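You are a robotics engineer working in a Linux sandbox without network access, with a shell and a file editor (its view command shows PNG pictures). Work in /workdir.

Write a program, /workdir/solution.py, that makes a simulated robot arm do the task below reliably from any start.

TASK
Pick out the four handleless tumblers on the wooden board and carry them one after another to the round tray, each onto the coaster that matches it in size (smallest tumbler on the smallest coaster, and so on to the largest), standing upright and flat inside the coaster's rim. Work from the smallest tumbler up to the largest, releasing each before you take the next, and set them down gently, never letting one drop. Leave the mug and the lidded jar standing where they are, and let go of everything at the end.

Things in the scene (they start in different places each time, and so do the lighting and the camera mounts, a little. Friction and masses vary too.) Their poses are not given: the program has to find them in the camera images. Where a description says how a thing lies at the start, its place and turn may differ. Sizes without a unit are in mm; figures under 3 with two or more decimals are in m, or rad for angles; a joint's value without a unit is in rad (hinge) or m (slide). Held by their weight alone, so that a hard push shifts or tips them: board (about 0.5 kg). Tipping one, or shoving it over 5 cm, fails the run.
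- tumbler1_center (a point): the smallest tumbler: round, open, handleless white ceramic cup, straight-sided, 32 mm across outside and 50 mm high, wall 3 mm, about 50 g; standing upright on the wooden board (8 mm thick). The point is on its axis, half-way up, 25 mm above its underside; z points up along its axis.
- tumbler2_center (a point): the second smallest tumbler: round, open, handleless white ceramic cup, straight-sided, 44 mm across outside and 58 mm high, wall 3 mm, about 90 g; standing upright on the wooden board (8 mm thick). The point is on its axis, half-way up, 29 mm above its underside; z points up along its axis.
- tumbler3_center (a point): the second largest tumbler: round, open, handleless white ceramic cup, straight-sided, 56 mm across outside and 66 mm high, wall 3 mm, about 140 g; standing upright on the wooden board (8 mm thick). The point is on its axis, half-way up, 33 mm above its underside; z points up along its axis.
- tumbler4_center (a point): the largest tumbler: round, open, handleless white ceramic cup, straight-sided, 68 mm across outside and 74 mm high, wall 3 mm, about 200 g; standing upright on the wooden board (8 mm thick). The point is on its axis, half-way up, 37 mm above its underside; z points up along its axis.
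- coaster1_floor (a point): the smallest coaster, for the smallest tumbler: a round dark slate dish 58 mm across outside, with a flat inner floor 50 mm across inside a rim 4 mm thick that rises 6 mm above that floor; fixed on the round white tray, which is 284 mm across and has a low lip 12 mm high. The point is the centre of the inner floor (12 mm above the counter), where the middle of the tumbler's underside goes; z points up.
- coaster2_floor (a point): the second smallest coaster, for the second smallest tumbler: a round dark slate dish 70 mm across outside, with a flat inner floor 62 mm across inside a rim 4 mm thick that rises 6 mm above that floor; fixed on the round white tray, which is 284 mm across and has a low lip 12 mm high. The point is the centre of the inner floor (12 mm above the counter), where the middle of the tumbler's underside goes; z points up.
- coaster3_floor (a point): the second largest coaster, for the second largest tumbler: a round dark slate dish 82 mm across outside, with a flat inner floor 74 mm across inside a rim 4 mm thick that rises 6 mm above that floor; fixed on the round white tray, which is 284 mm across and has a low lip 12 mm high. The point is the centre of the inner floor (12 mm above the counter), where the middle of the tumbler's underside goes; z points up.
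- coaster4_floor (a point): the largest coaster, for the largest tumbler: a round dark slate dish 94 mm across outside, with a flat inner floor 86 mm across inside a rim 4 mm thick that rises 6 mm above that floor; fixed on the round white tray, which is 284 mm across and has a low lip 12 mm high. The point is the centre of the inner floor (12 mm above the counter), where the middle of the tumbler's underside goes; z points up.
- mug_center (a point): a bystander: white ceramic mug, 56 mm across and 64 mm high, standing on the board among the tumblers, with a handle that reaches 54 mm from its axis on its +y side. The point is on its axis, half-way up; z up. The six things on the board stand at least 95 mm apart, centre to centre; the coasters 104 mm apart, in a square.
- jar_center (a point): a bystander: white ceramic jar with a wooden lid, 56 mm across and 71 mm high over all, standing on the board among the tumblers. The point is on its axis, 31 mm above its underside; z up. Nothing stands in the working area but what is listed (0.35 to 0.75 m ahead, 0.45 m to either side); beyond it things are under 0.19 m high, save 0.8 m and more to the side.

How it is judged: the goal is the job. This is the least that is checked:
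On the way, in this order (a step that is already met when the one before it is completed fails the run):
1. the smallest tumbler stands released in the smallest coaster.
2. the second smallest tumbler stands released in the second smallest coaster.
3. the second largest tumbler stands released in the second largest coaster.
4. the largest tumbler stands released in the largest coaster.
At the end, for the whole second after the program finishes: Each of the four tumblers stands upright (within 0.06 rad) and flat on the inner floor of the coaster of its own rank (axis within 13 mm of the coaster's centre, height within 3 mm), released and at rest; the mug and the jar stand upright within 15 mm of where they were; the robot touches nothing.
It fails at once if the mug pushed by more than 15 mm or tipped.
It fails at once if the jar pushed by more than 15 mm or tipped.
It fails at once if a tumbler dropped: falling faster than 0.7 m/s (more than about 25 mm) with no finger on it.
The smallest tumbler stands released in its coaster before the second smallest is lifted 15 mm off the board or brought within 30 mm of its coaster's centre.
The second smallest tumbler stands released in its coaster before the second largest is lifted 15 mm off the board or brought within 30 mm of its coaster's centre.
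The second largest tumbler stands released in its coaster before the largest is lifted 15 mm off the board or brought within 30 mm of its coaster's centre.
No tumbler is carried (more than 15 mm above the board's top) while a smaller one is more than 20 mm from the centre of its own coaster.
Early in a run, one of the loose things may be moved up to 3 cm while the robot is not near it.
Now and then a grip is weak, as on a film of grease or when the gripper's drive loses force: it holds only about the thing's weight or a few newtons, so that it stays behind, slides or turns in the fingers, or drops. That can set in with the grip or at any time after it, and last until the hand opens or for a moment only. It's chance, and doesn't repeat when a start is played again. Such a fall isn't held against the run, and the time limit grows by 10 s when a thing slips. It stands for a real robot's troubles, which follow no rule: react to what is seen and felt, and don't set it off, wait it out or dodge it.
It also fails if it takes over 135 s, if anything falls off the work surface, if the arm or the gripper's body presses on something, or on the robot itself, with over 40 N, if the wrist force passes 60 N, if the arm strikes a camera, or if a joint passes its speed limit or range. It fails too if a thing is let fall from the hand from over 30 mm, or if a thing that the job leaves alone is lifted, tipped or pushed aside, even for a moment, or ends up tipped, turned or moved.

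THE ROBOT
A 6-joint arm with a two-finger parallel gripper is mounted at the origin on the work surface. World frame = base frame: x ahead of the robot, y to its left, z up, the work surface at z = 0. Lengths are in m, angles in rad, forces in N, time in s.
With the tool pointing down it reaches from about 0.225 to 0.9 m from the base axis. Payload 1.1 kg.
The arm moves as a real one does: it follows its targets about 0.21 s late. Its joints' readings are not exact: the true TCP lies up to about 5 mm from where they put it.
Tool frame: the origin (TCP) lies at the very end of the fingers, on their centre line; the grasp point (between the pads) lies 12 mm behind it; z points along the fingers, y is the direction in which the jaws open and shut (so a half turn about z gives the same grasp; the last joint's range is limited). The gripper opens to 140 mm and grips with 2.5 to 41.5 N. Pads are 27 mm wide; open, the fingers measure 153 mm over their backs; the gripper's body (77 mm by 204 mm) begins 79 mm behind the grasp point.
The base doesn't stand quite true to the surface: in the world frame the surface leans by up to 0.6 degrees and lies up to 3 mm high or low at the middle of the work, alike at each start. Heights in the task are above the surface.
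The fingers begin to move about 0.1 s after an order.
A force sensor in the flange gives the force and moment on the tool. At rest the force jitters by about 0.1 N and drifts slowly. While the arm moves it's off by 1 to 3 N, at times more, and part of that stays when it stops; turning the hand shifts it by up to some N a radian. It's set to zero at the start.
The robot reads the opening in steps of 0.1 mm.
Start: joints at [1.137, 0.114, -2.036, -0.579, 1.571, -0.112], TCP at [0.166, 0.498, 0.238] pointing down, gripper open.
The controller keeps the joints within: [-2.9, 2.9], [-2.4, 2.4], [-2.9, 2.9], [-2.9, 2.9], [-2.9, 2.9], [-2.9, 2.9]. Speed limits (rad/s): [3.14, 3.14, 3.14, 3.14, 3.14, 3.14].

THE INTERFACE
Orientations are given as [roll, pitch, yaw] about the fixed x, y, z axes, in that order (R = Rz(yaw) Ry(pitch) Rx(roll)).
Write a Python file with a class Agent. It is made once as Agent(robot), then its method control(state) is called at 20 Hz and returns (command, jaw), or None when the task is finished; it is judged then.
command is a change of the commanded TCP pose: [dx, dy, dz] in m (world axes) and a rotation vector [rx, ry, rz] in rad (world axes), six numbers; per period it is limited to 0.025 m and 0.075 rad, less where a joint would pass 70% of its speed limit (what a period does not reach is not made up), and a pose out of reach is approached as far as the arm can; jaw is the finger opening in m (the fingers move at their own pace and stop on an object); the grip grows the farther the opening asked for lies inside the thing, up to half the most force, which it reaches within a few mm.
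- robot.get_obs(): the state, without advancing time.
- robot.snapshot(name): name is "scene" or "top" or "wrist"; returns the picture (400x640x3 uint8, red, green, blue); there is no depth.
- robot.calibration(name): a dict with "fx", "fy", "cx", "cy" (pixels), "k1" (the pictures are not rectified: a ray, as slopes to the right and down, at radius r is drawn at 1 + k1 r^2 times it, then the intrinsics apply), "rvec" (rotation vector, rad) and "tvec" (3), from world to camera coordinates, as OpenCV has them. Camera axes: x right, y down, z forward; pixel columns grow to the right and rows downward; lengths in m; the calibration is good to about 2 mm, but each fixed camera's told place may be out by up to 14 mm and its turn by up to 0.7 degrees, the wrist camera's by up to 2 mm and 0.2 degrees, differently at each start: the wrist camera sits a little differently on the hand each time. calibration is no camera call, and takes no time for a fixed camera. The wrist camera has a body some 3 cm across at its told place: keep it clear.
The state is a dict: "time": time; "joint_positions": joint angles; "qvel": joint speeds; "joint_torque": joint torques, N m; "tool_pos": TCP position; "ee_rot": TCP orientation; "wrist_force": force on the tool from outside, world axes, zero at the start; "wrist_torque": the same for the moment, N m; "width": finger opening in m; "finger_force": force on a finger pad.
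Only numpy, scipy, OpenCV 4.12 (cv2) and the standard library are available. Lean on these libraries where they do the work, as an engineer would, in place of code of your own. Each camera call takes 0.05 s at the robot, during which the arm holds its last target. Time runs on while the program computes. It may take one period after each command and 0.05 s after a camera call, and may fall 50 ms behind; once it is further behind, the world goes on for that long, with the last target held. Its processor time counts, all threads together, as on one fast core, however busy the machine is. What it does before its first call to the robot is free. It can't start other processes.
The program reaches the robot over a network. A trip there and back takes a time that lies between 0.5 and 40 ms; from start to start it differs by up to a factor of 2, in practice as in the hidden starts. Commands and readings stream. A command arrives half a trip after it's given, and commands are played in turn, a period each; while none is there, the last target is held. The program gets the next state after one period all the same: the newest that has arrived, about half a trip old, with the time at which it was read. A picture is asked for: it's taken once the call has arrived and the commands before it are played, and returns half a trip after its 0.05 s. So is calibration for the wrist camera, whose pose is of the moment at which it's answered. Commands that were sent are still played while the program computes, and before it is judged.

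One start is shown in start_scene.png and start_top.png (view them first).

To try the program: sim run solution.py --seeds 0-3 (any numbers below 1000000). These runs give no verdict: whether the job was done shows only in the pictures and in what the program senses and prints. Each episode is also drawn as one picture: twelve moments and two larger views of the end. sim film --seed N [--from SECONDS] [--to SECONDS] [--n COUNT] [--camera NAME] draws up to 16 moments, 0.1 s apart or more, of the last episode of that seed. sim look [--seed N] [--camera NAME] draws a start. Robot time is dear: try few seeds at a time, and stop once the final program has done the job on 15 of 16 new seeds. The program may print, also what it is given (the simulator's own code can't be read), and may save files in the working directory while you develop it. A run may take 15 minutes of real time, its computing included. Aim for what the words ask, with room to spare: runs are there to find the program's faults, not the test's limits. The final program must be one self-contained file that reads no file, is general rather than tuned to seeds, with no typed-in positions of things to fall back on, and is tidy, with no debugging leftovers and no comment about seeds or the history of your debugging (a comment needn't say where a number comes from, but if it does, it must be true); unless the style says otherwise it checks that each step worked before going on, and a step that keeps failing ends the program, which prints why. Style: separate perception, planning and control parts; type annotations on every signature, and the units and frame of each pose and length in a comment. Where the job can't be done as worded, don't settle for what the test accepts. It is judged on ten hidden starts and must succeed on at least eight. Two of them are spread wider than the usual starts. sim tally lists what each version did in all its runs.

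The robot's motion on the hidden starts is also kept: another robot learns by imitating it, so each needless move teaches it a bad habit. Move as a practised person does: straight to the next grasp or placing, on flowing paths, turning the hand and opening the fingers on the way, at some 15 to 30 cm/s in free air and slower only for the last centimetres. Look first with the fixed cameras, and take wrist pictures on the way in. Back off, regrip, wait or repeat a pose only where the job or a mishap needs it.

View /workdir/start_scene.png

View /workdir/start_top.png

```bash
cd /workdir; ls -la; sim --help; sim run --help; sim look --help; sim film --help; python3 -V; nproc
```

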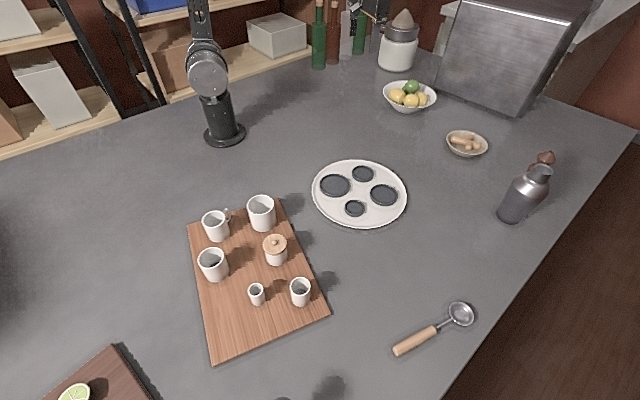

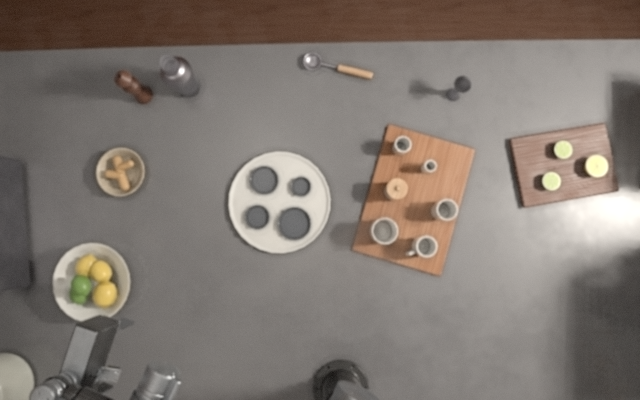

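```text
total 688
drwxr-xr-x  3 agent agent   4096 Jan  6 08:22 .
drwxr-xr-x 23 root  root    4096 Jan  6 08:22 ..
drwxr-xr-x  2 agent agent   4096 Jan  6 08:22 pics
-rw-r--r--  1 agent agent 385651 Jan  1  1970 start_scene.png
-rw-r--r--  1 agent agent 300503 Jan  1  1970 start_top.png
usage: sim [-h] {run,look,film,tally} ...

positional arguments:
  {run,look,film,tally}

options:
  -h, --help            show this help message and exit
usage: sim run [-h] [--seeds SEEDS] [--film] program

positional arguments:
  program

options:
  -h, --help     show this help message and exit
  --seeds SEEDS
  --film
usage: sim look [-h] [--seed SEED] [--camera CAMERA]

options:
  -h, --help       show this help message and exit
  --seed SEED
  --camera CAMERA
usage: sim film [-h] [--seed SEED] [--from START] [--to STOP] [--n N]
                [--camera CAMERA]

options:
  -h, --help       show this help message and exit
  --seed SEED
  --from START
  --to STOP
  --n N
  --camera CAMERA
Python 3.13.15
4
```

```bash
cd /workdir; for s in 0 1 2 3 4 5; do sim look --seed $s --camera top; done; sim look --seed 0 --camera wrist; sim look --seed 1; ls pics; python3 -c "import numpy,scipy,cv2;print(numpy.__version__,scipy.__version__,cv2.__version__)"; pip list 2>/dev/null
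```

```text
picture: /workdir/pics/look_1.png
picture: /workdir/pics/look_2.png
picture: /workdir/pics/look_3.png
picture: /workdir/pics/look_4.png
picture: /workdir/pics/look_5.png
picture: /workdir/pics/look_6.png
picture: /workdir/pics/look_7.png
picture: /workdir/pics/look_8.png
look_1.png
look_2.png
look_3.png
look_4.png
look_5.png
look_6.png
look_7.png
look_8.png
2.3.5 1.16.1 4.12.0
```

```bash
cd /workdir; python3 -c "
import cv2,numpy as np
I=[cv2.imread(f'pics/look_{i}.png') for i in range(1,9)]
print([i.shape for i in I])
cv2.imwrite('m.png',np.vstack([np.hstack(I[i:i+2]) for i in range(0,8,2)]))"
```

View /workdir/m.png

```text
[(400, 640, 3), (400, 640, 3), (400, 640, 3), (400, 640, 3), (400, 640, 3), (400, 640, 3), (400, 640, 3), (400, 640, 3)]
```

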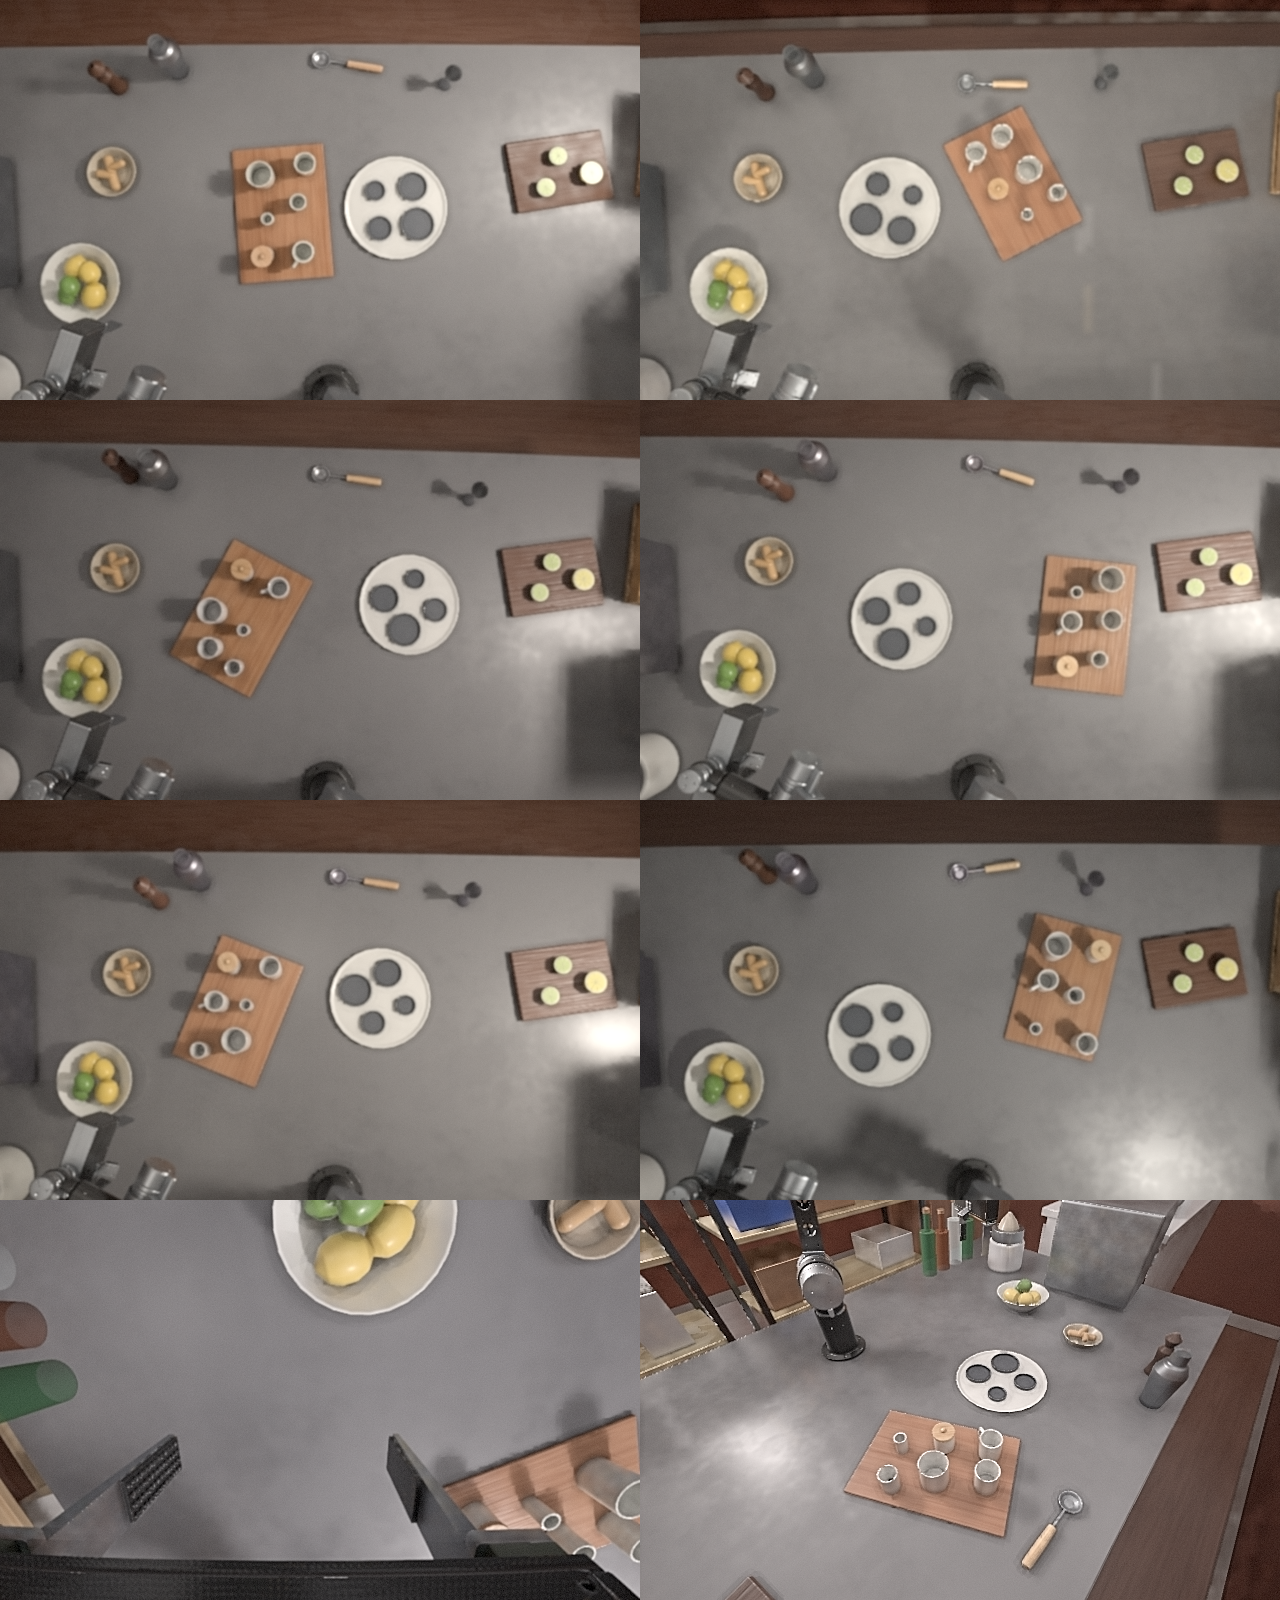

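```bash
cd /workdir; mkdir -p data; cat > probe0.py <<'E'
import numpy as np, cv2, pickle, time, os
from scipy.spatial.transform import Rotation as R
class Agent:
    def __init__(s, robot):
        s.r=robot
    def control(s, st):
        print(st)
        d={'st':st}
        for n in ('top','scene','wrist'):
            d[n]=(s.r.snapshot(n), s.r.calibration(n))
            c=d[n][1]; Rm=R.from_rotvec(np.ravel(c['rvec'])).as_matrix()
            print(n,c,'pos',-Rm.T@np.ravel(c['tvec']), s.r.get_obs()['time'])
        Rt=R.from_euler('xyz',st['ee_rot']).as_matrix()
        print('cam in tool',Rt.T@(-Rm.T@np.ravel(c['tvec'])-st['tool_pos']), Rt.T@Rm.T)
        pickle.dump(d,open(f'/workdir/data/s0_{time.time_ns()}.pkl','wb'))
        return None
E
sim run probe0.py --seeds 0-1; ls data pics
```

```text
seed 0: ran (1.45 s)
  peaks (forces smoothed over 0.04 s; joint_speed as a share of its limit): {'wrist_N': 0.02, 'joint_speed': 0.0}
  printed:
    {'time': 0.0, 'joint_positions': array([ 1.13698953,  0.11381331, -2.03697699, -0.5777545 ,  1.57079879,
           -0.11202004]), 'qvel': array([ 0.00083821, -0.00051959, -0.0016473 , -0.00114567, -0.00120133,
           -0.00034949]), 'joint_torque': array([ 8.29743023e-02, -1.44515004e+01,  1.03134665e+01, -2.20346773e+00,
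           -7.33852777e-03,  1.92166122e-02]), 'tool_pos': array([0.16571404, 0.49733751, 0.23771912]), 'ee_rot': array([-3.14133986e+00,  2.22516119e-03,  1.24900985e+00]), 'wrist_force': array([0., 0., 0.]), 'wrist_torque': array([-8.21015035e-05, -1.15519438e-03,  6.98789097e-04]), 'finger_force': 0.0, 'width': 0.13968}
    top {'fx': 433.7303570673465, 'fy': 433.7303570673465, 'cx': 319.58544451382846, 'cy': 204.26319218179702, 'k1': -0.028042648108440718, 'rvec': array([ 2.17732002, -2.20525273,  0.08486343]), 'tvec': array([0.03725686, 0.51571574, 1.17313477])} pos [0.43532439 0.04240018 1.20511033] 0.05
    scene {'fx': 300.2563083588851, 'fy': 300.2563083588851, 'cx': 319.2915559354732, 'cy': 196.40613848580423, 'k1': 0.014458940161563835, 'rvec': array([ 2.28740145,  0.90212876, -0.33684316]), 'tvec': array([-0.39120801, -0.18861556,  1.08014492])} pos [ 0.86572977 -0.35204709  0.69419551] 0.1
    wrist {'fx': 281.51798107565793, 'fy': 281.51798107565793, 'cx': 316.7262560888444, 'cy': 203.18692321480006, 'k1': -0.03973430063416053, 'rvec': array([-2.81241733,  0.45546796,  0.06858736]), 'tvec': array([-0.02265952,  0.4628697 ,  0.57005439])} pos [0.2139262  0.57050855 0.41046241] 0.15
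    cam in tool [ 0.08427838  0.0225526  -0.17293696] [[ 5.98085656e-04 -9.57266107e-01 -2.89207959e-01]
     [ 9.99999782e-01  6.53770860e-04 -9.59418998e-05]
     [ 2.80917665e-04 -2.89207838e-01  9.57266289e-01]]
seed 1: ran (1.46 s)
  peaks (forces smoothed over 0.04 s; joint_speed as a share of its limit): {'wrist_N': 0.02, 'joint_speed': 0.0}
  printed:
    {'time': 0.0, 'joint_positions': array([ 1.13699886,  0.11382186, -2.03699   , -0.57776379,  1.57080142,
           -0.11199537]), 'qvel': array([-0.00025053,  0.00024789, -0.00141509, -0.00055594,  0.0018283 ,
            0.00102425]), 'joint_torque': array([  0.09336126, -14.51431028,  10.3371732 ,  -2.19635444,
             0.04559112,   0.04466183]), 'tool_pos': array([0.16570732, 0.49733601, 0.23770996]), 'ee_rot': array([-3.14133593e+00,  2.23706344e-03,  1.24899451e+00]), 'wrist_force': array([0., 0., 0.]), 'wrist_torque': array([0.01338936, 0.00892573, 0.00504526]), 'finger_force': 0.0, 'width': 0.13968}
    top {'fx': 433.7303570673465, 'fy': 433.7303570673465, 'cx': 319.58544451382846, 'cy': 204.26319218179702, 'k1': -0.028042648108440718, 'rvec': array([ 2.15985892, -2.20319733,  0.08655682]), 'tvec': array([0.06428806, 0.50122091, 1.18394779])} pos [0.40789306 0.05610229 1.21965713] 0.05
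    scene {'fx': 300.2563083588851, 'fy': 300.2563083588851, 'cx': 319.2915559354732, 'cy': 196.40613848580423, 'k1': 0.014458940161563835, 'rvec': array([ 2.2516939 ,  0.86101511, -0.33363193]), 'tvec': array([-0.40851081, -0.17960965,  1.05815403])} pos [ 0.87208183 -0.37146872  0.64831701] 0.1
    wrist {'fx': 281.51798107565793, 'fy': 281.51798107565793, 'cx': 316.7262560888444, 'cy': 203.18692321480006, 'k1': -0.03973430063416053, 'rvec': array([-2.81241742,  0.45546826,  0.06858713]), 'tvec': array([-0.02265965,  0.46286941,  0.57005535])} pos [0.21392635 0.57050843 0.41046352] 0.1583
    cam in tool [ 0.08428014  0.0225567  -0.17294833] [[ 6.13255376e-04 -9.57269582e-01 -2.89196423e-01]
     [ 9.99999774e-01  6.67093396e-04 -8.75978308e-05]
     [ 2.76775763e-04 -2.89196304e-01  9.57269775e-01]]
2 run
data:
s0_1799223902788931477.pkl
s0_1799223902873560258.pkl

pics:
look_1.png
look_2.png
look_3.png
look_4.png
look_5.png
look_6.png
look_7.png
look_8.png
```

```bash
cd /workdir; sed -i 's/^        print(st)$//; s/^            print(n,c.*$//; s/^        print(.cam in.*$//' probe0.py; sim run probe0.py --seeds 2-11 | grep -c ran; cat > v.py <<'E'
import pickle,glob,cv2,numpy as np
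def ortho(im,c,z,x0=.28,x1=.82,y0=-.5,y1=.5,res=.001):
    X,Y=np.meshgrid(np.arange(x1,x0,-res),np.arange(y1,y0,-res),indexing='ij')
    P=np.stack([X,Y,0*X+z],-1).reshape(-1,3)
    K=np.array([[c['fx'],0,c['cx']],[0,c['fy'],c['cy']],[0,0,1]])
    uv=cv2.projectPoints(P,c['rvec'],c['tvec'],K,np.array([c['k1'],0,0,0]))[0].reshape(*X.shape,2).astype('f')
    return cv2.remap(im,uv[...,0],uv[...,1],cv2.INTER_CUBIC)
if __name__=='__main__':
  D=[pickle.load(open(f,'rb')) for f in sorted(glob.glob('data/s0_*'))]
  cv2.imwrite('m.png',np.vstack([np.hstack([ortho(*d[n],.07) for n in('top','scene')]) for d in D[6:9]])[...,::-1])
E
python3 v.py
```

View /workdir/m.png

```text
10
```

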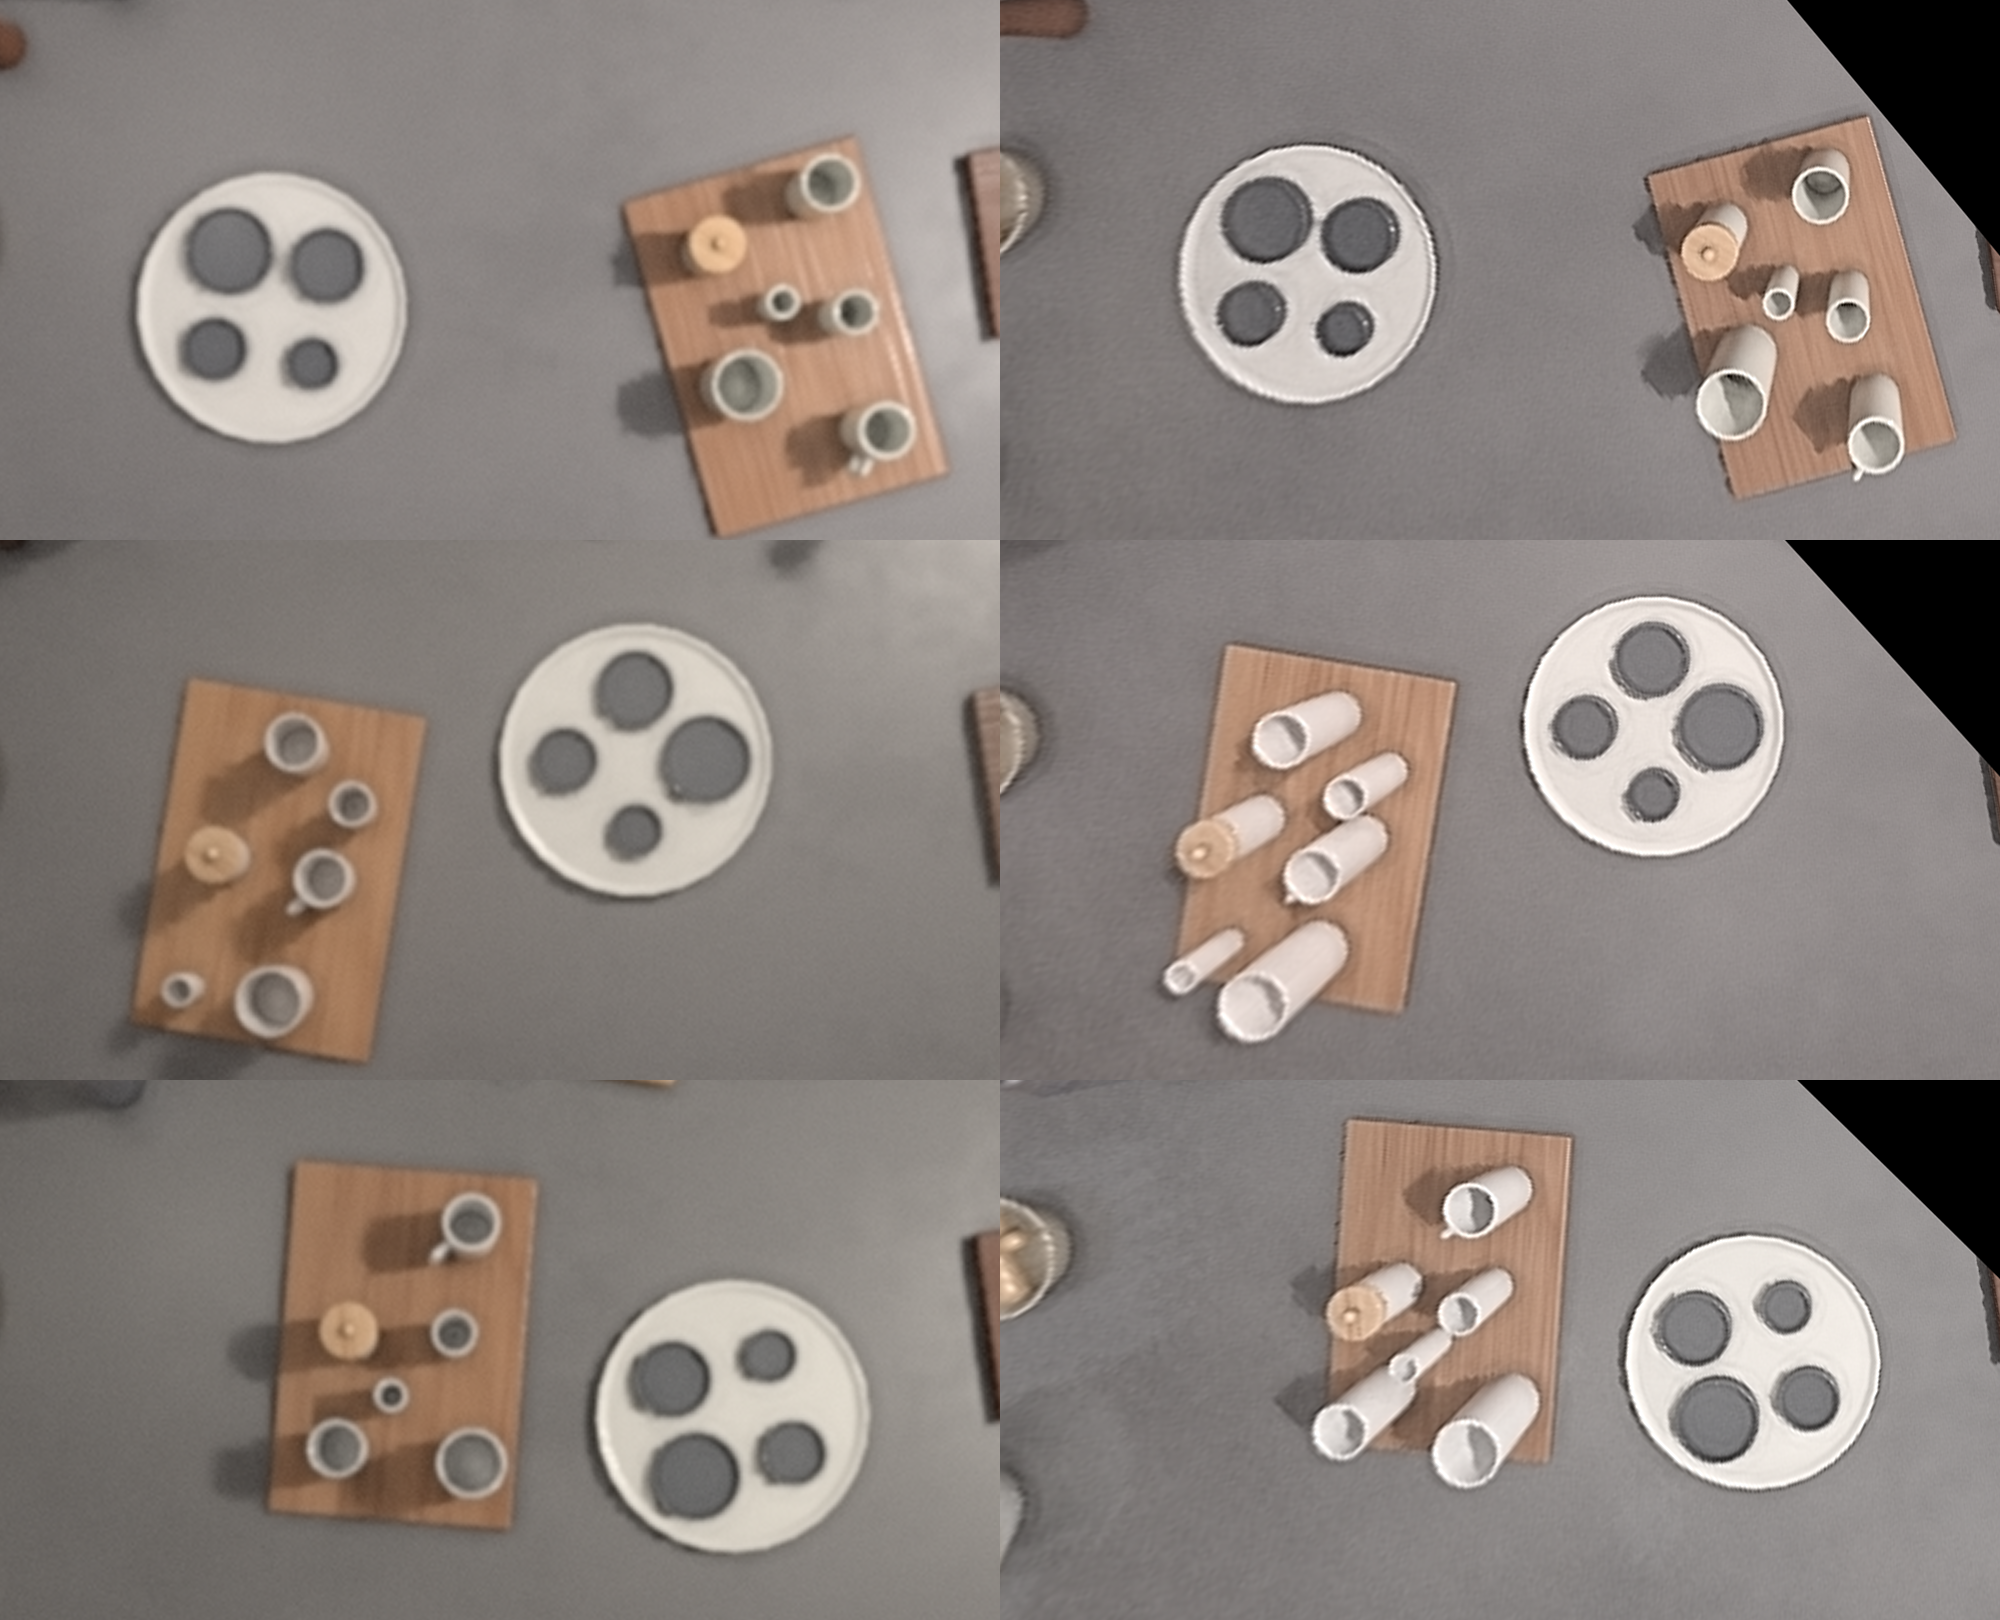

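```bash
cd /workdir; cat > p1.py <<'E'
import pickle,glob,cv2,numpy as np,time
from v import ortho
D=[pickle.load(open(f,'rb')) for f in sorted(glob.glob('data/s0_*'))]
res=.0015
def ring(r,w=.0015):
    n=int((r+.008)/res); y,x=np.mgrid[-n:n+1,-n:n+1]*res; d=np.hypot(x,y)
    g=lambda m:(lambda a:a/a.sum())(np.exp(-.5*((d-m)/w)**2))
    return (g(r)-.5*g(r-.005)-.5*g(r+.005)).astype('f')
out=[]
for d in D:
    vis=ortho(*d['top'],.07,res=res).copy()
    s=''
    for k,(dia,h) in enumerate([(32,50),(44,58),(56,66),(68,74)]):
        o=ortho(*d['top'],.008+h/1e3,res=res)
        b=np.log(o[...,2].astype('f')+20)
        S=cv2.filter2D(b,-1,ring(dia/2e3-.0015))
        s+=' | '
        for j in range(3):
            _,m,_,p=cv2.minMaxLoc(S); s+=f'{m:.3f} '
            if j<1+(k==2): cv2.circle(vis,p,int(dia/2e3/res),[(255,0,0),(0,255,0),(0,0,255),(255,255,0)][k],1)
            cv2.circle(S,p,20,0,-1)
    print(s); out.append(vis)
cv2.imwrite('m.png',np.vstack([np.hstack(out[i:i+3]) for i in range(0,12,3)])[...,::-1])
E
python3 p1.py
```

View /workdir/m.png

```text
 | 0.226 0.123 0.087  | 0.197 0.093 0.087  | 0.188 0.162 0.077  | 0.157 0.084 0.053 
 | 0.313 0.122 0.121  | 0.260 0.122 0.105  | 0.265 0.252 0.157  | 0.250 0.111 0.090 
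 | 0.303 0.152 0.116  | 0.242 0.110 0.106  | 0.278 0.233 0.104  | 0.235 0.107 0.080 
 | 0.275 0.142 0.107  | 0.275 0.098 0.096  | 0.276 0.242 0.115  | 0.216 0.131 0.071 
 | 0.317 0.112 0.111  | 0.223 0.116 0.100  | 0.281 0.209 0.142  | 0.193 0.098 0.070 
 | 0.222 0.127 0.110  | 0.232 0.089 0.088  | 0.202 0.193 0.103  | 0.195 0.126 0.076 
 | 0.318 0.125 0.118  | 0.219 0.112 0.092  | 0.217 0.209 0.115  | 0.230 0.104 0.070 
 | 0.214 0.114 0.109  | 0.244 0.105 0.096  | 0.251 0.225 0.094  | 0.209 0.105 0.062 
 | 0.332 0.131 0.130  | 0.292 0.112 0.111  | 0.294 0.262 0.125  | 0.291 0.126 0.072 
 | 0.274 0.119 0.105  | 0.259 0.097 0.093  | 0.282 0.220 0.109  | 0.224 0.107 0.072 
 | 0.300 0.135 0.117  | 0.269 0.112 0.098  | 0.247 0.227 0.114  | 0.219 0.116 0.091 
 | 0.252 0.130 0.094  | 0.230 0.096 0.090  | 0.218 0.184 0.084  | 0.188 0.116 0.070
```

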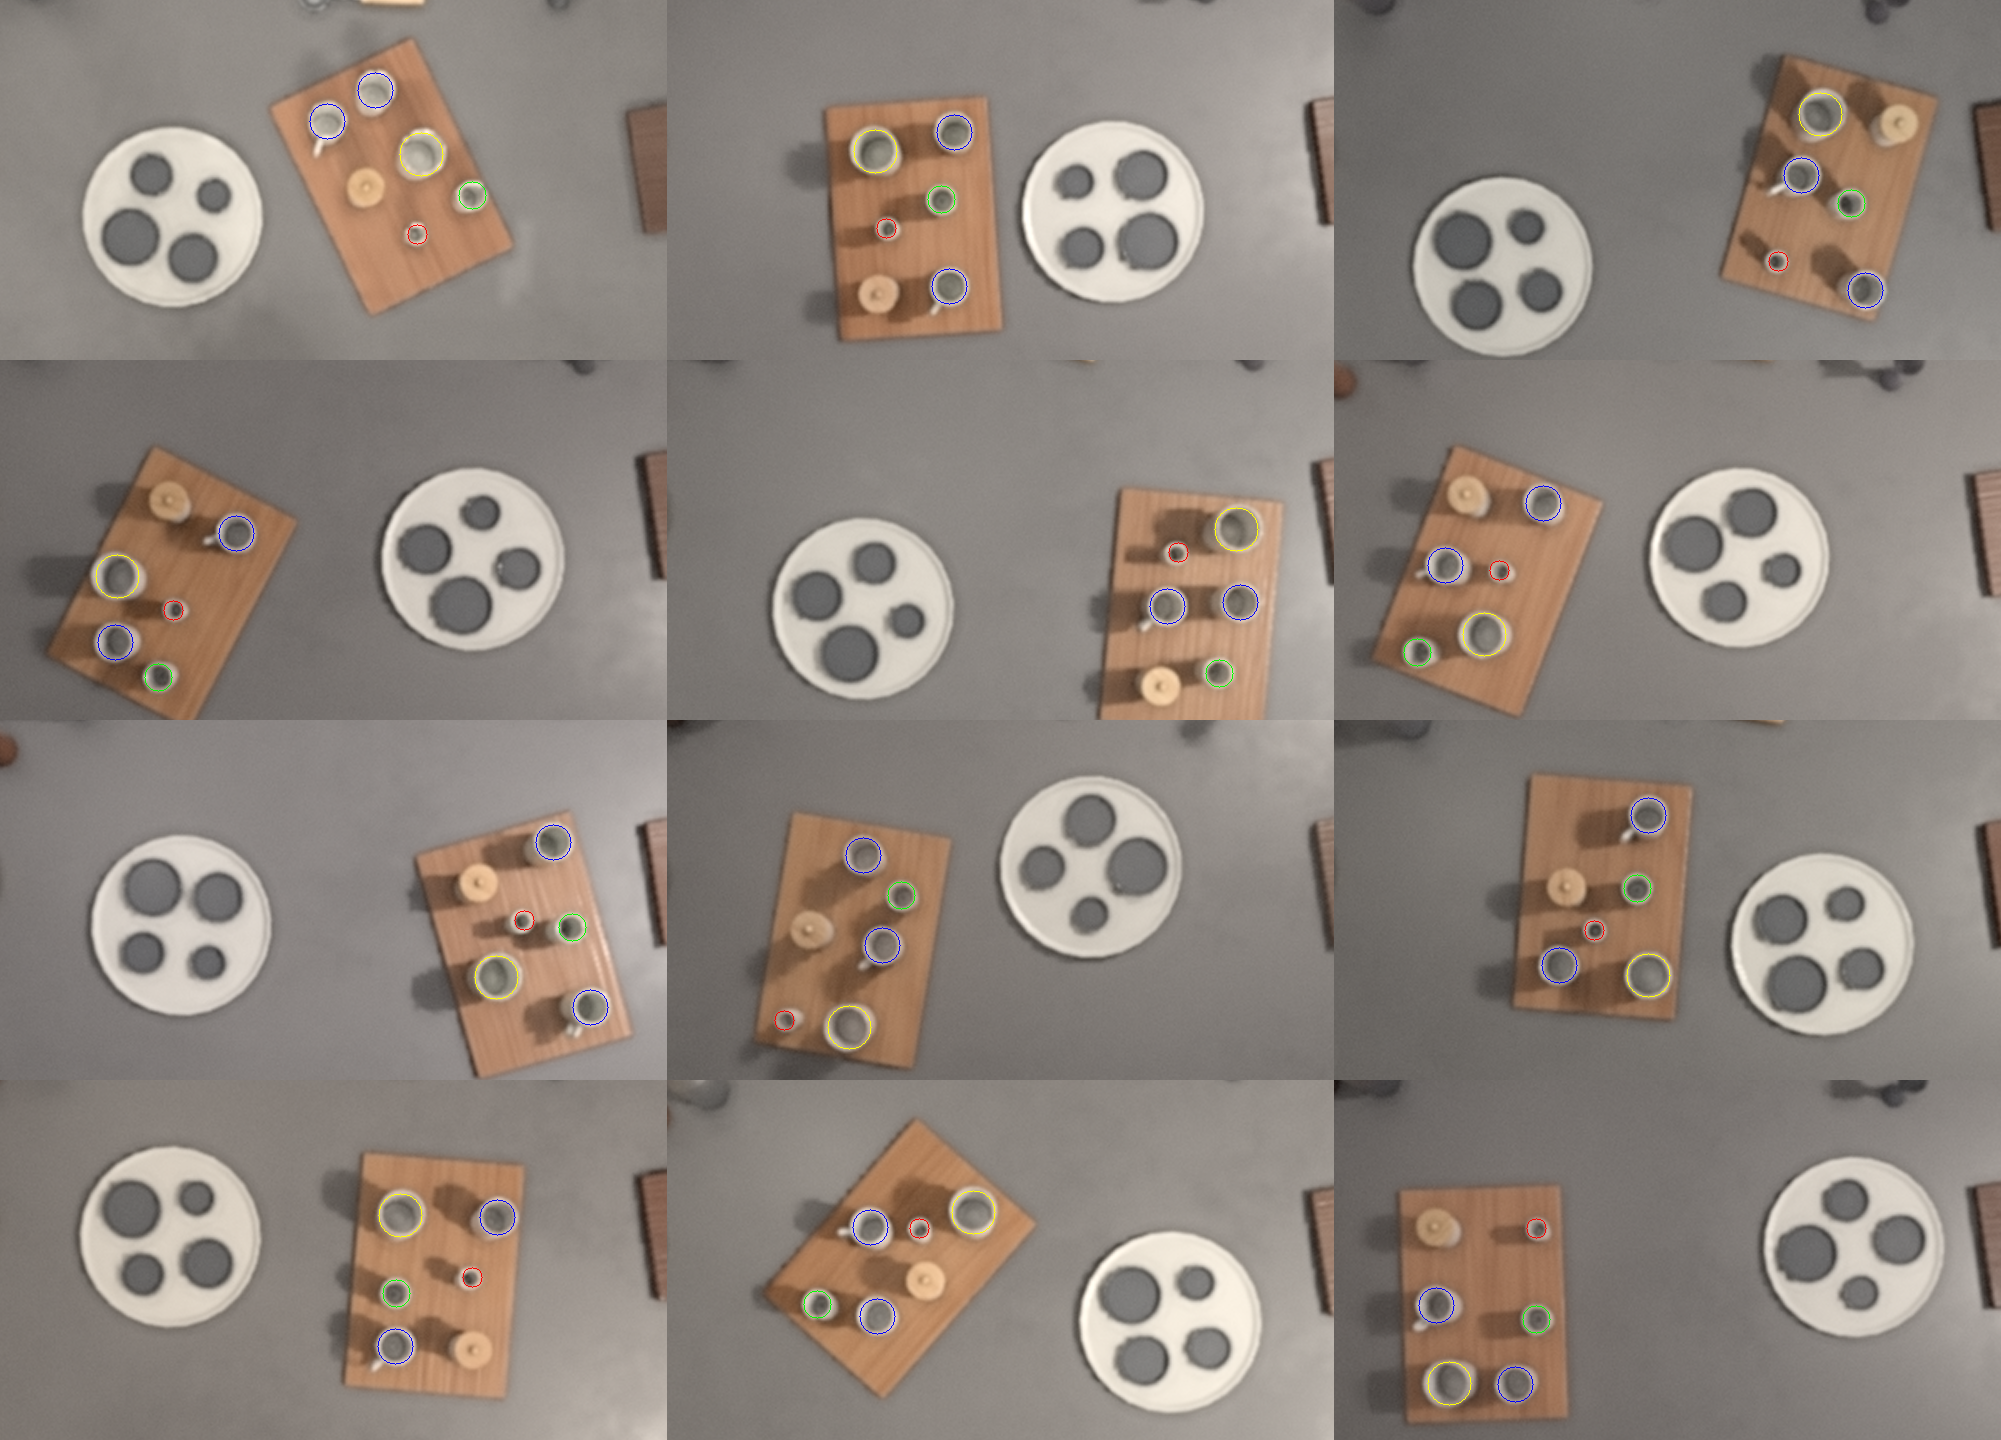

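```bash
cd /workdir; cat > probe1.py <<'E'
import numpy as np, cv2, pickle, time, os
from scipy.spatial.transform import Rotation as R
def ortho(im,c,z,x0,x1,y0,y1,res):
    Rm=R.from_rotvec(np.ravel(c['rvec'])).as_matrix()
    H=np.c_[Rm[:,0]*res,Rm[:,1]*res,Rm@[x0,y0,z]+np.ravel(c['tvec'])]
    K=np.array([[c['fx'],0,c['cx']],[0,c['fy'],c['cy']],[0,0,1]])
    m=cv2.initUndistortRectifyMap(K,np.array([c['k1'],0,0,0]),np.linalg.inv(H),np.eye(3),(int((x1-x0)/res),int((y1-y0)/res)),cv2.CV_32FC1)
    return cv2.remap(im,*m,cv2.INTER_CUBIC)
def ring(r,res,w,g_):
    n=int((r+.008)/res); y,x=np.mgrid[-n:n+1,-n:n+1]*res; d=np.hypot(x,y)
    g=lambda m:(lambda a:a/a.sum())(np.exp(-.5*((d-m)/w)**2))
    return (g(r)-.5*g(r-g_)-.5*g(r+g_)).astype('f')
def find(im,c,dia,z,box,res,w,g):
    b=np.log(ortho(im,c,z,*box,res)[...,2].astype('f')+20)
    _,m,_,p=cv2.minMaxLoc(cv2.filter2D(b,-1,ring(dia/2-.0015,res,w,g)))
    return np.array([box[0]+p[0]*res,box[2]+p[1]*res]),m
class Agent:
    def __init__(s, robot):
        s.r=robot; s.g=s.run(); s.log=[]; s.pics=[]; s.jaw=.14
    def snap(s,n,tag,cal=False):
        t0=s.st['time']; im=s.r.snapshot(n); o=s.r.get_obs()
        c=s.r.calibration(n) if cal else None
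        s.pics.append(dict(n=n,tag=tag,im=im,t0=t0,o=o,c=c,o2=s.r.get_obs())); return im,c
    def move(s,p,yaw,T,every=0,tag=''):
        a=s.cmd.copy(); b=np.r_[p,yaw]; n=int(T*20)
        for i in range(1,n+1):
            u=i/n; yield a+(b-a)*(u**3*(10-15*u+6*u*u))
            if every and i%every==0: s.snap('wrist',tag)
    def wait(s,T):
        for i in range(int(T*20)): yield s.cmd.copy()
    def run(s):
        im,c=s.snap('top','top',True); s.snap('wrist','start',True)
        p,_=find(im,c,.032,.058,(.28,.82,-.5,.5),.0015,.0015,.005)
        o=ortho(im,c,.012,.28,.82,-.5,.5,.002)[...,2].astype('f')
        t=cv2.minMaxLoc(cv2.blur(o,(120,120)))[3]; t=np.array([.28,-.5])+np.array(t)*.002
        yield from s.move([*p,.2],0.3,3,5,'fly')
        yield from s.wait(1); im,c=s.snap('wrist','h200',True)
        q,m=find(im,c,.032,.058,(p[0]-.05,p[0]+.05,p[1]-.05,p[1]+.05),.0005,.0008,.003); print(p,q,m)
        yield from s.move([q[0],q[1]+.1,.2],0.3,.8,4,'side')
        yield from s.move([q[0],q[1],.2],0.3,.8,4,'side')
        yield from s.move([*q,.14],1.5,1.5); yield from s.wait(.8); s.snap('wrist','h140y1.5',True)
        yield from s.move([*q,.14],-1.5,2.5); yield from s.wait(.8); s.snap('wrist','h140y-1.5',True)
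        s.jaw=.052
        yield from s.move([*q,.11],0,1.5); yield from s.wait(.8); im,c=s.snap('wrist','h110',True)
        q,m=find(im,c,.032,.058,(p[0]-.05,p[0]+.05,p[1]-.05,p[1]+.05),.0005,.0008,.003); print(q,m)
        yield from s.move([*q,.028],0,1); yield from s.wait(.6); s.snap('wrist','low',True)
        s.jaw=.022; yield from s.wait(1); s.snap('wrist','grip',True)
        yield from s.move([*q,.13],0,1); yield from s.wait(.6); s.snap('wrist','up',True)
        yield from s.move([*t,.13],0,2,5,'carry'); yield from s.wait(.6); s.snap('wrist','tray',True); s.snap('top','tray',True); s.snap('scene','tray',True)
        yield from s.move([*t,.05],0,.8)
        yield from s.wait(.5); s.snap('wrist','traylow',True); f0=s.st['wrist_force'][2]
        while s.st['wrist_force'][2]-f0<3 and s.cmd[2]>.012: yield s.cmd-[0,0,.00075,0]
        yield from s.wait(.6)
        s.jaw=.06; yield from s.wait(.8)
        yield from s.move([*t,.13],0,1); yield from s.wait(.6); s.snap('wrist','end',True)
    def control(s, st):
        s.st=st
        if not s.log: s.cmd=np.r_[st['tool_pos'],st['ee_rot'][2]]
        s.log.append((st,s.cmd.copy(),s.jaw))
        try: n=next(s.g)
        except StopIteration:
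            pickle.dump((s.log,s.pics),open(f'/workdir/data/p1_{time.time_ns()}.pkl','wb')); return None
        d=n-s.cmd; s.cmd=n
        return np.r_[d[:3],0,0,d[3]], s.jaw
E
sim run probe1.py --seeds 0-1
```

```text
seed 0: stopped at 27.16 s: the force at the wrist passed 60 N (27.16 s)
  peaks (forces smoothed over 0.04 s; joint_speed as a share of its limit): {'wrist_N': 60.16, 'joint_speed': 0.48}
  printed:
    [0.478  0.1705] [0.465 0.166] 0.488176554441452
    [0.4655 0.1655] 0.5104779005050659
seed 1: ran (30.07 s, 0.07 s of it while the program computed)
  peaks (forces smoothed over 0.04 s; joint_speed as a share of its limit): {'wrist_N': 16.05, 'joint_speed': 0.48}
  printed:
    [ 0.469 -0.125] [ 0.4745 -0.145 ] 0.3778058886528015
    [ 0.4745 -0.1455] 0.41164931654930115
seed 0 drawn, picture: /workdir/pics/film_14_0.png
seed 1 drawn, picture: /workdir/pics/film_14_1.png
2 run
```

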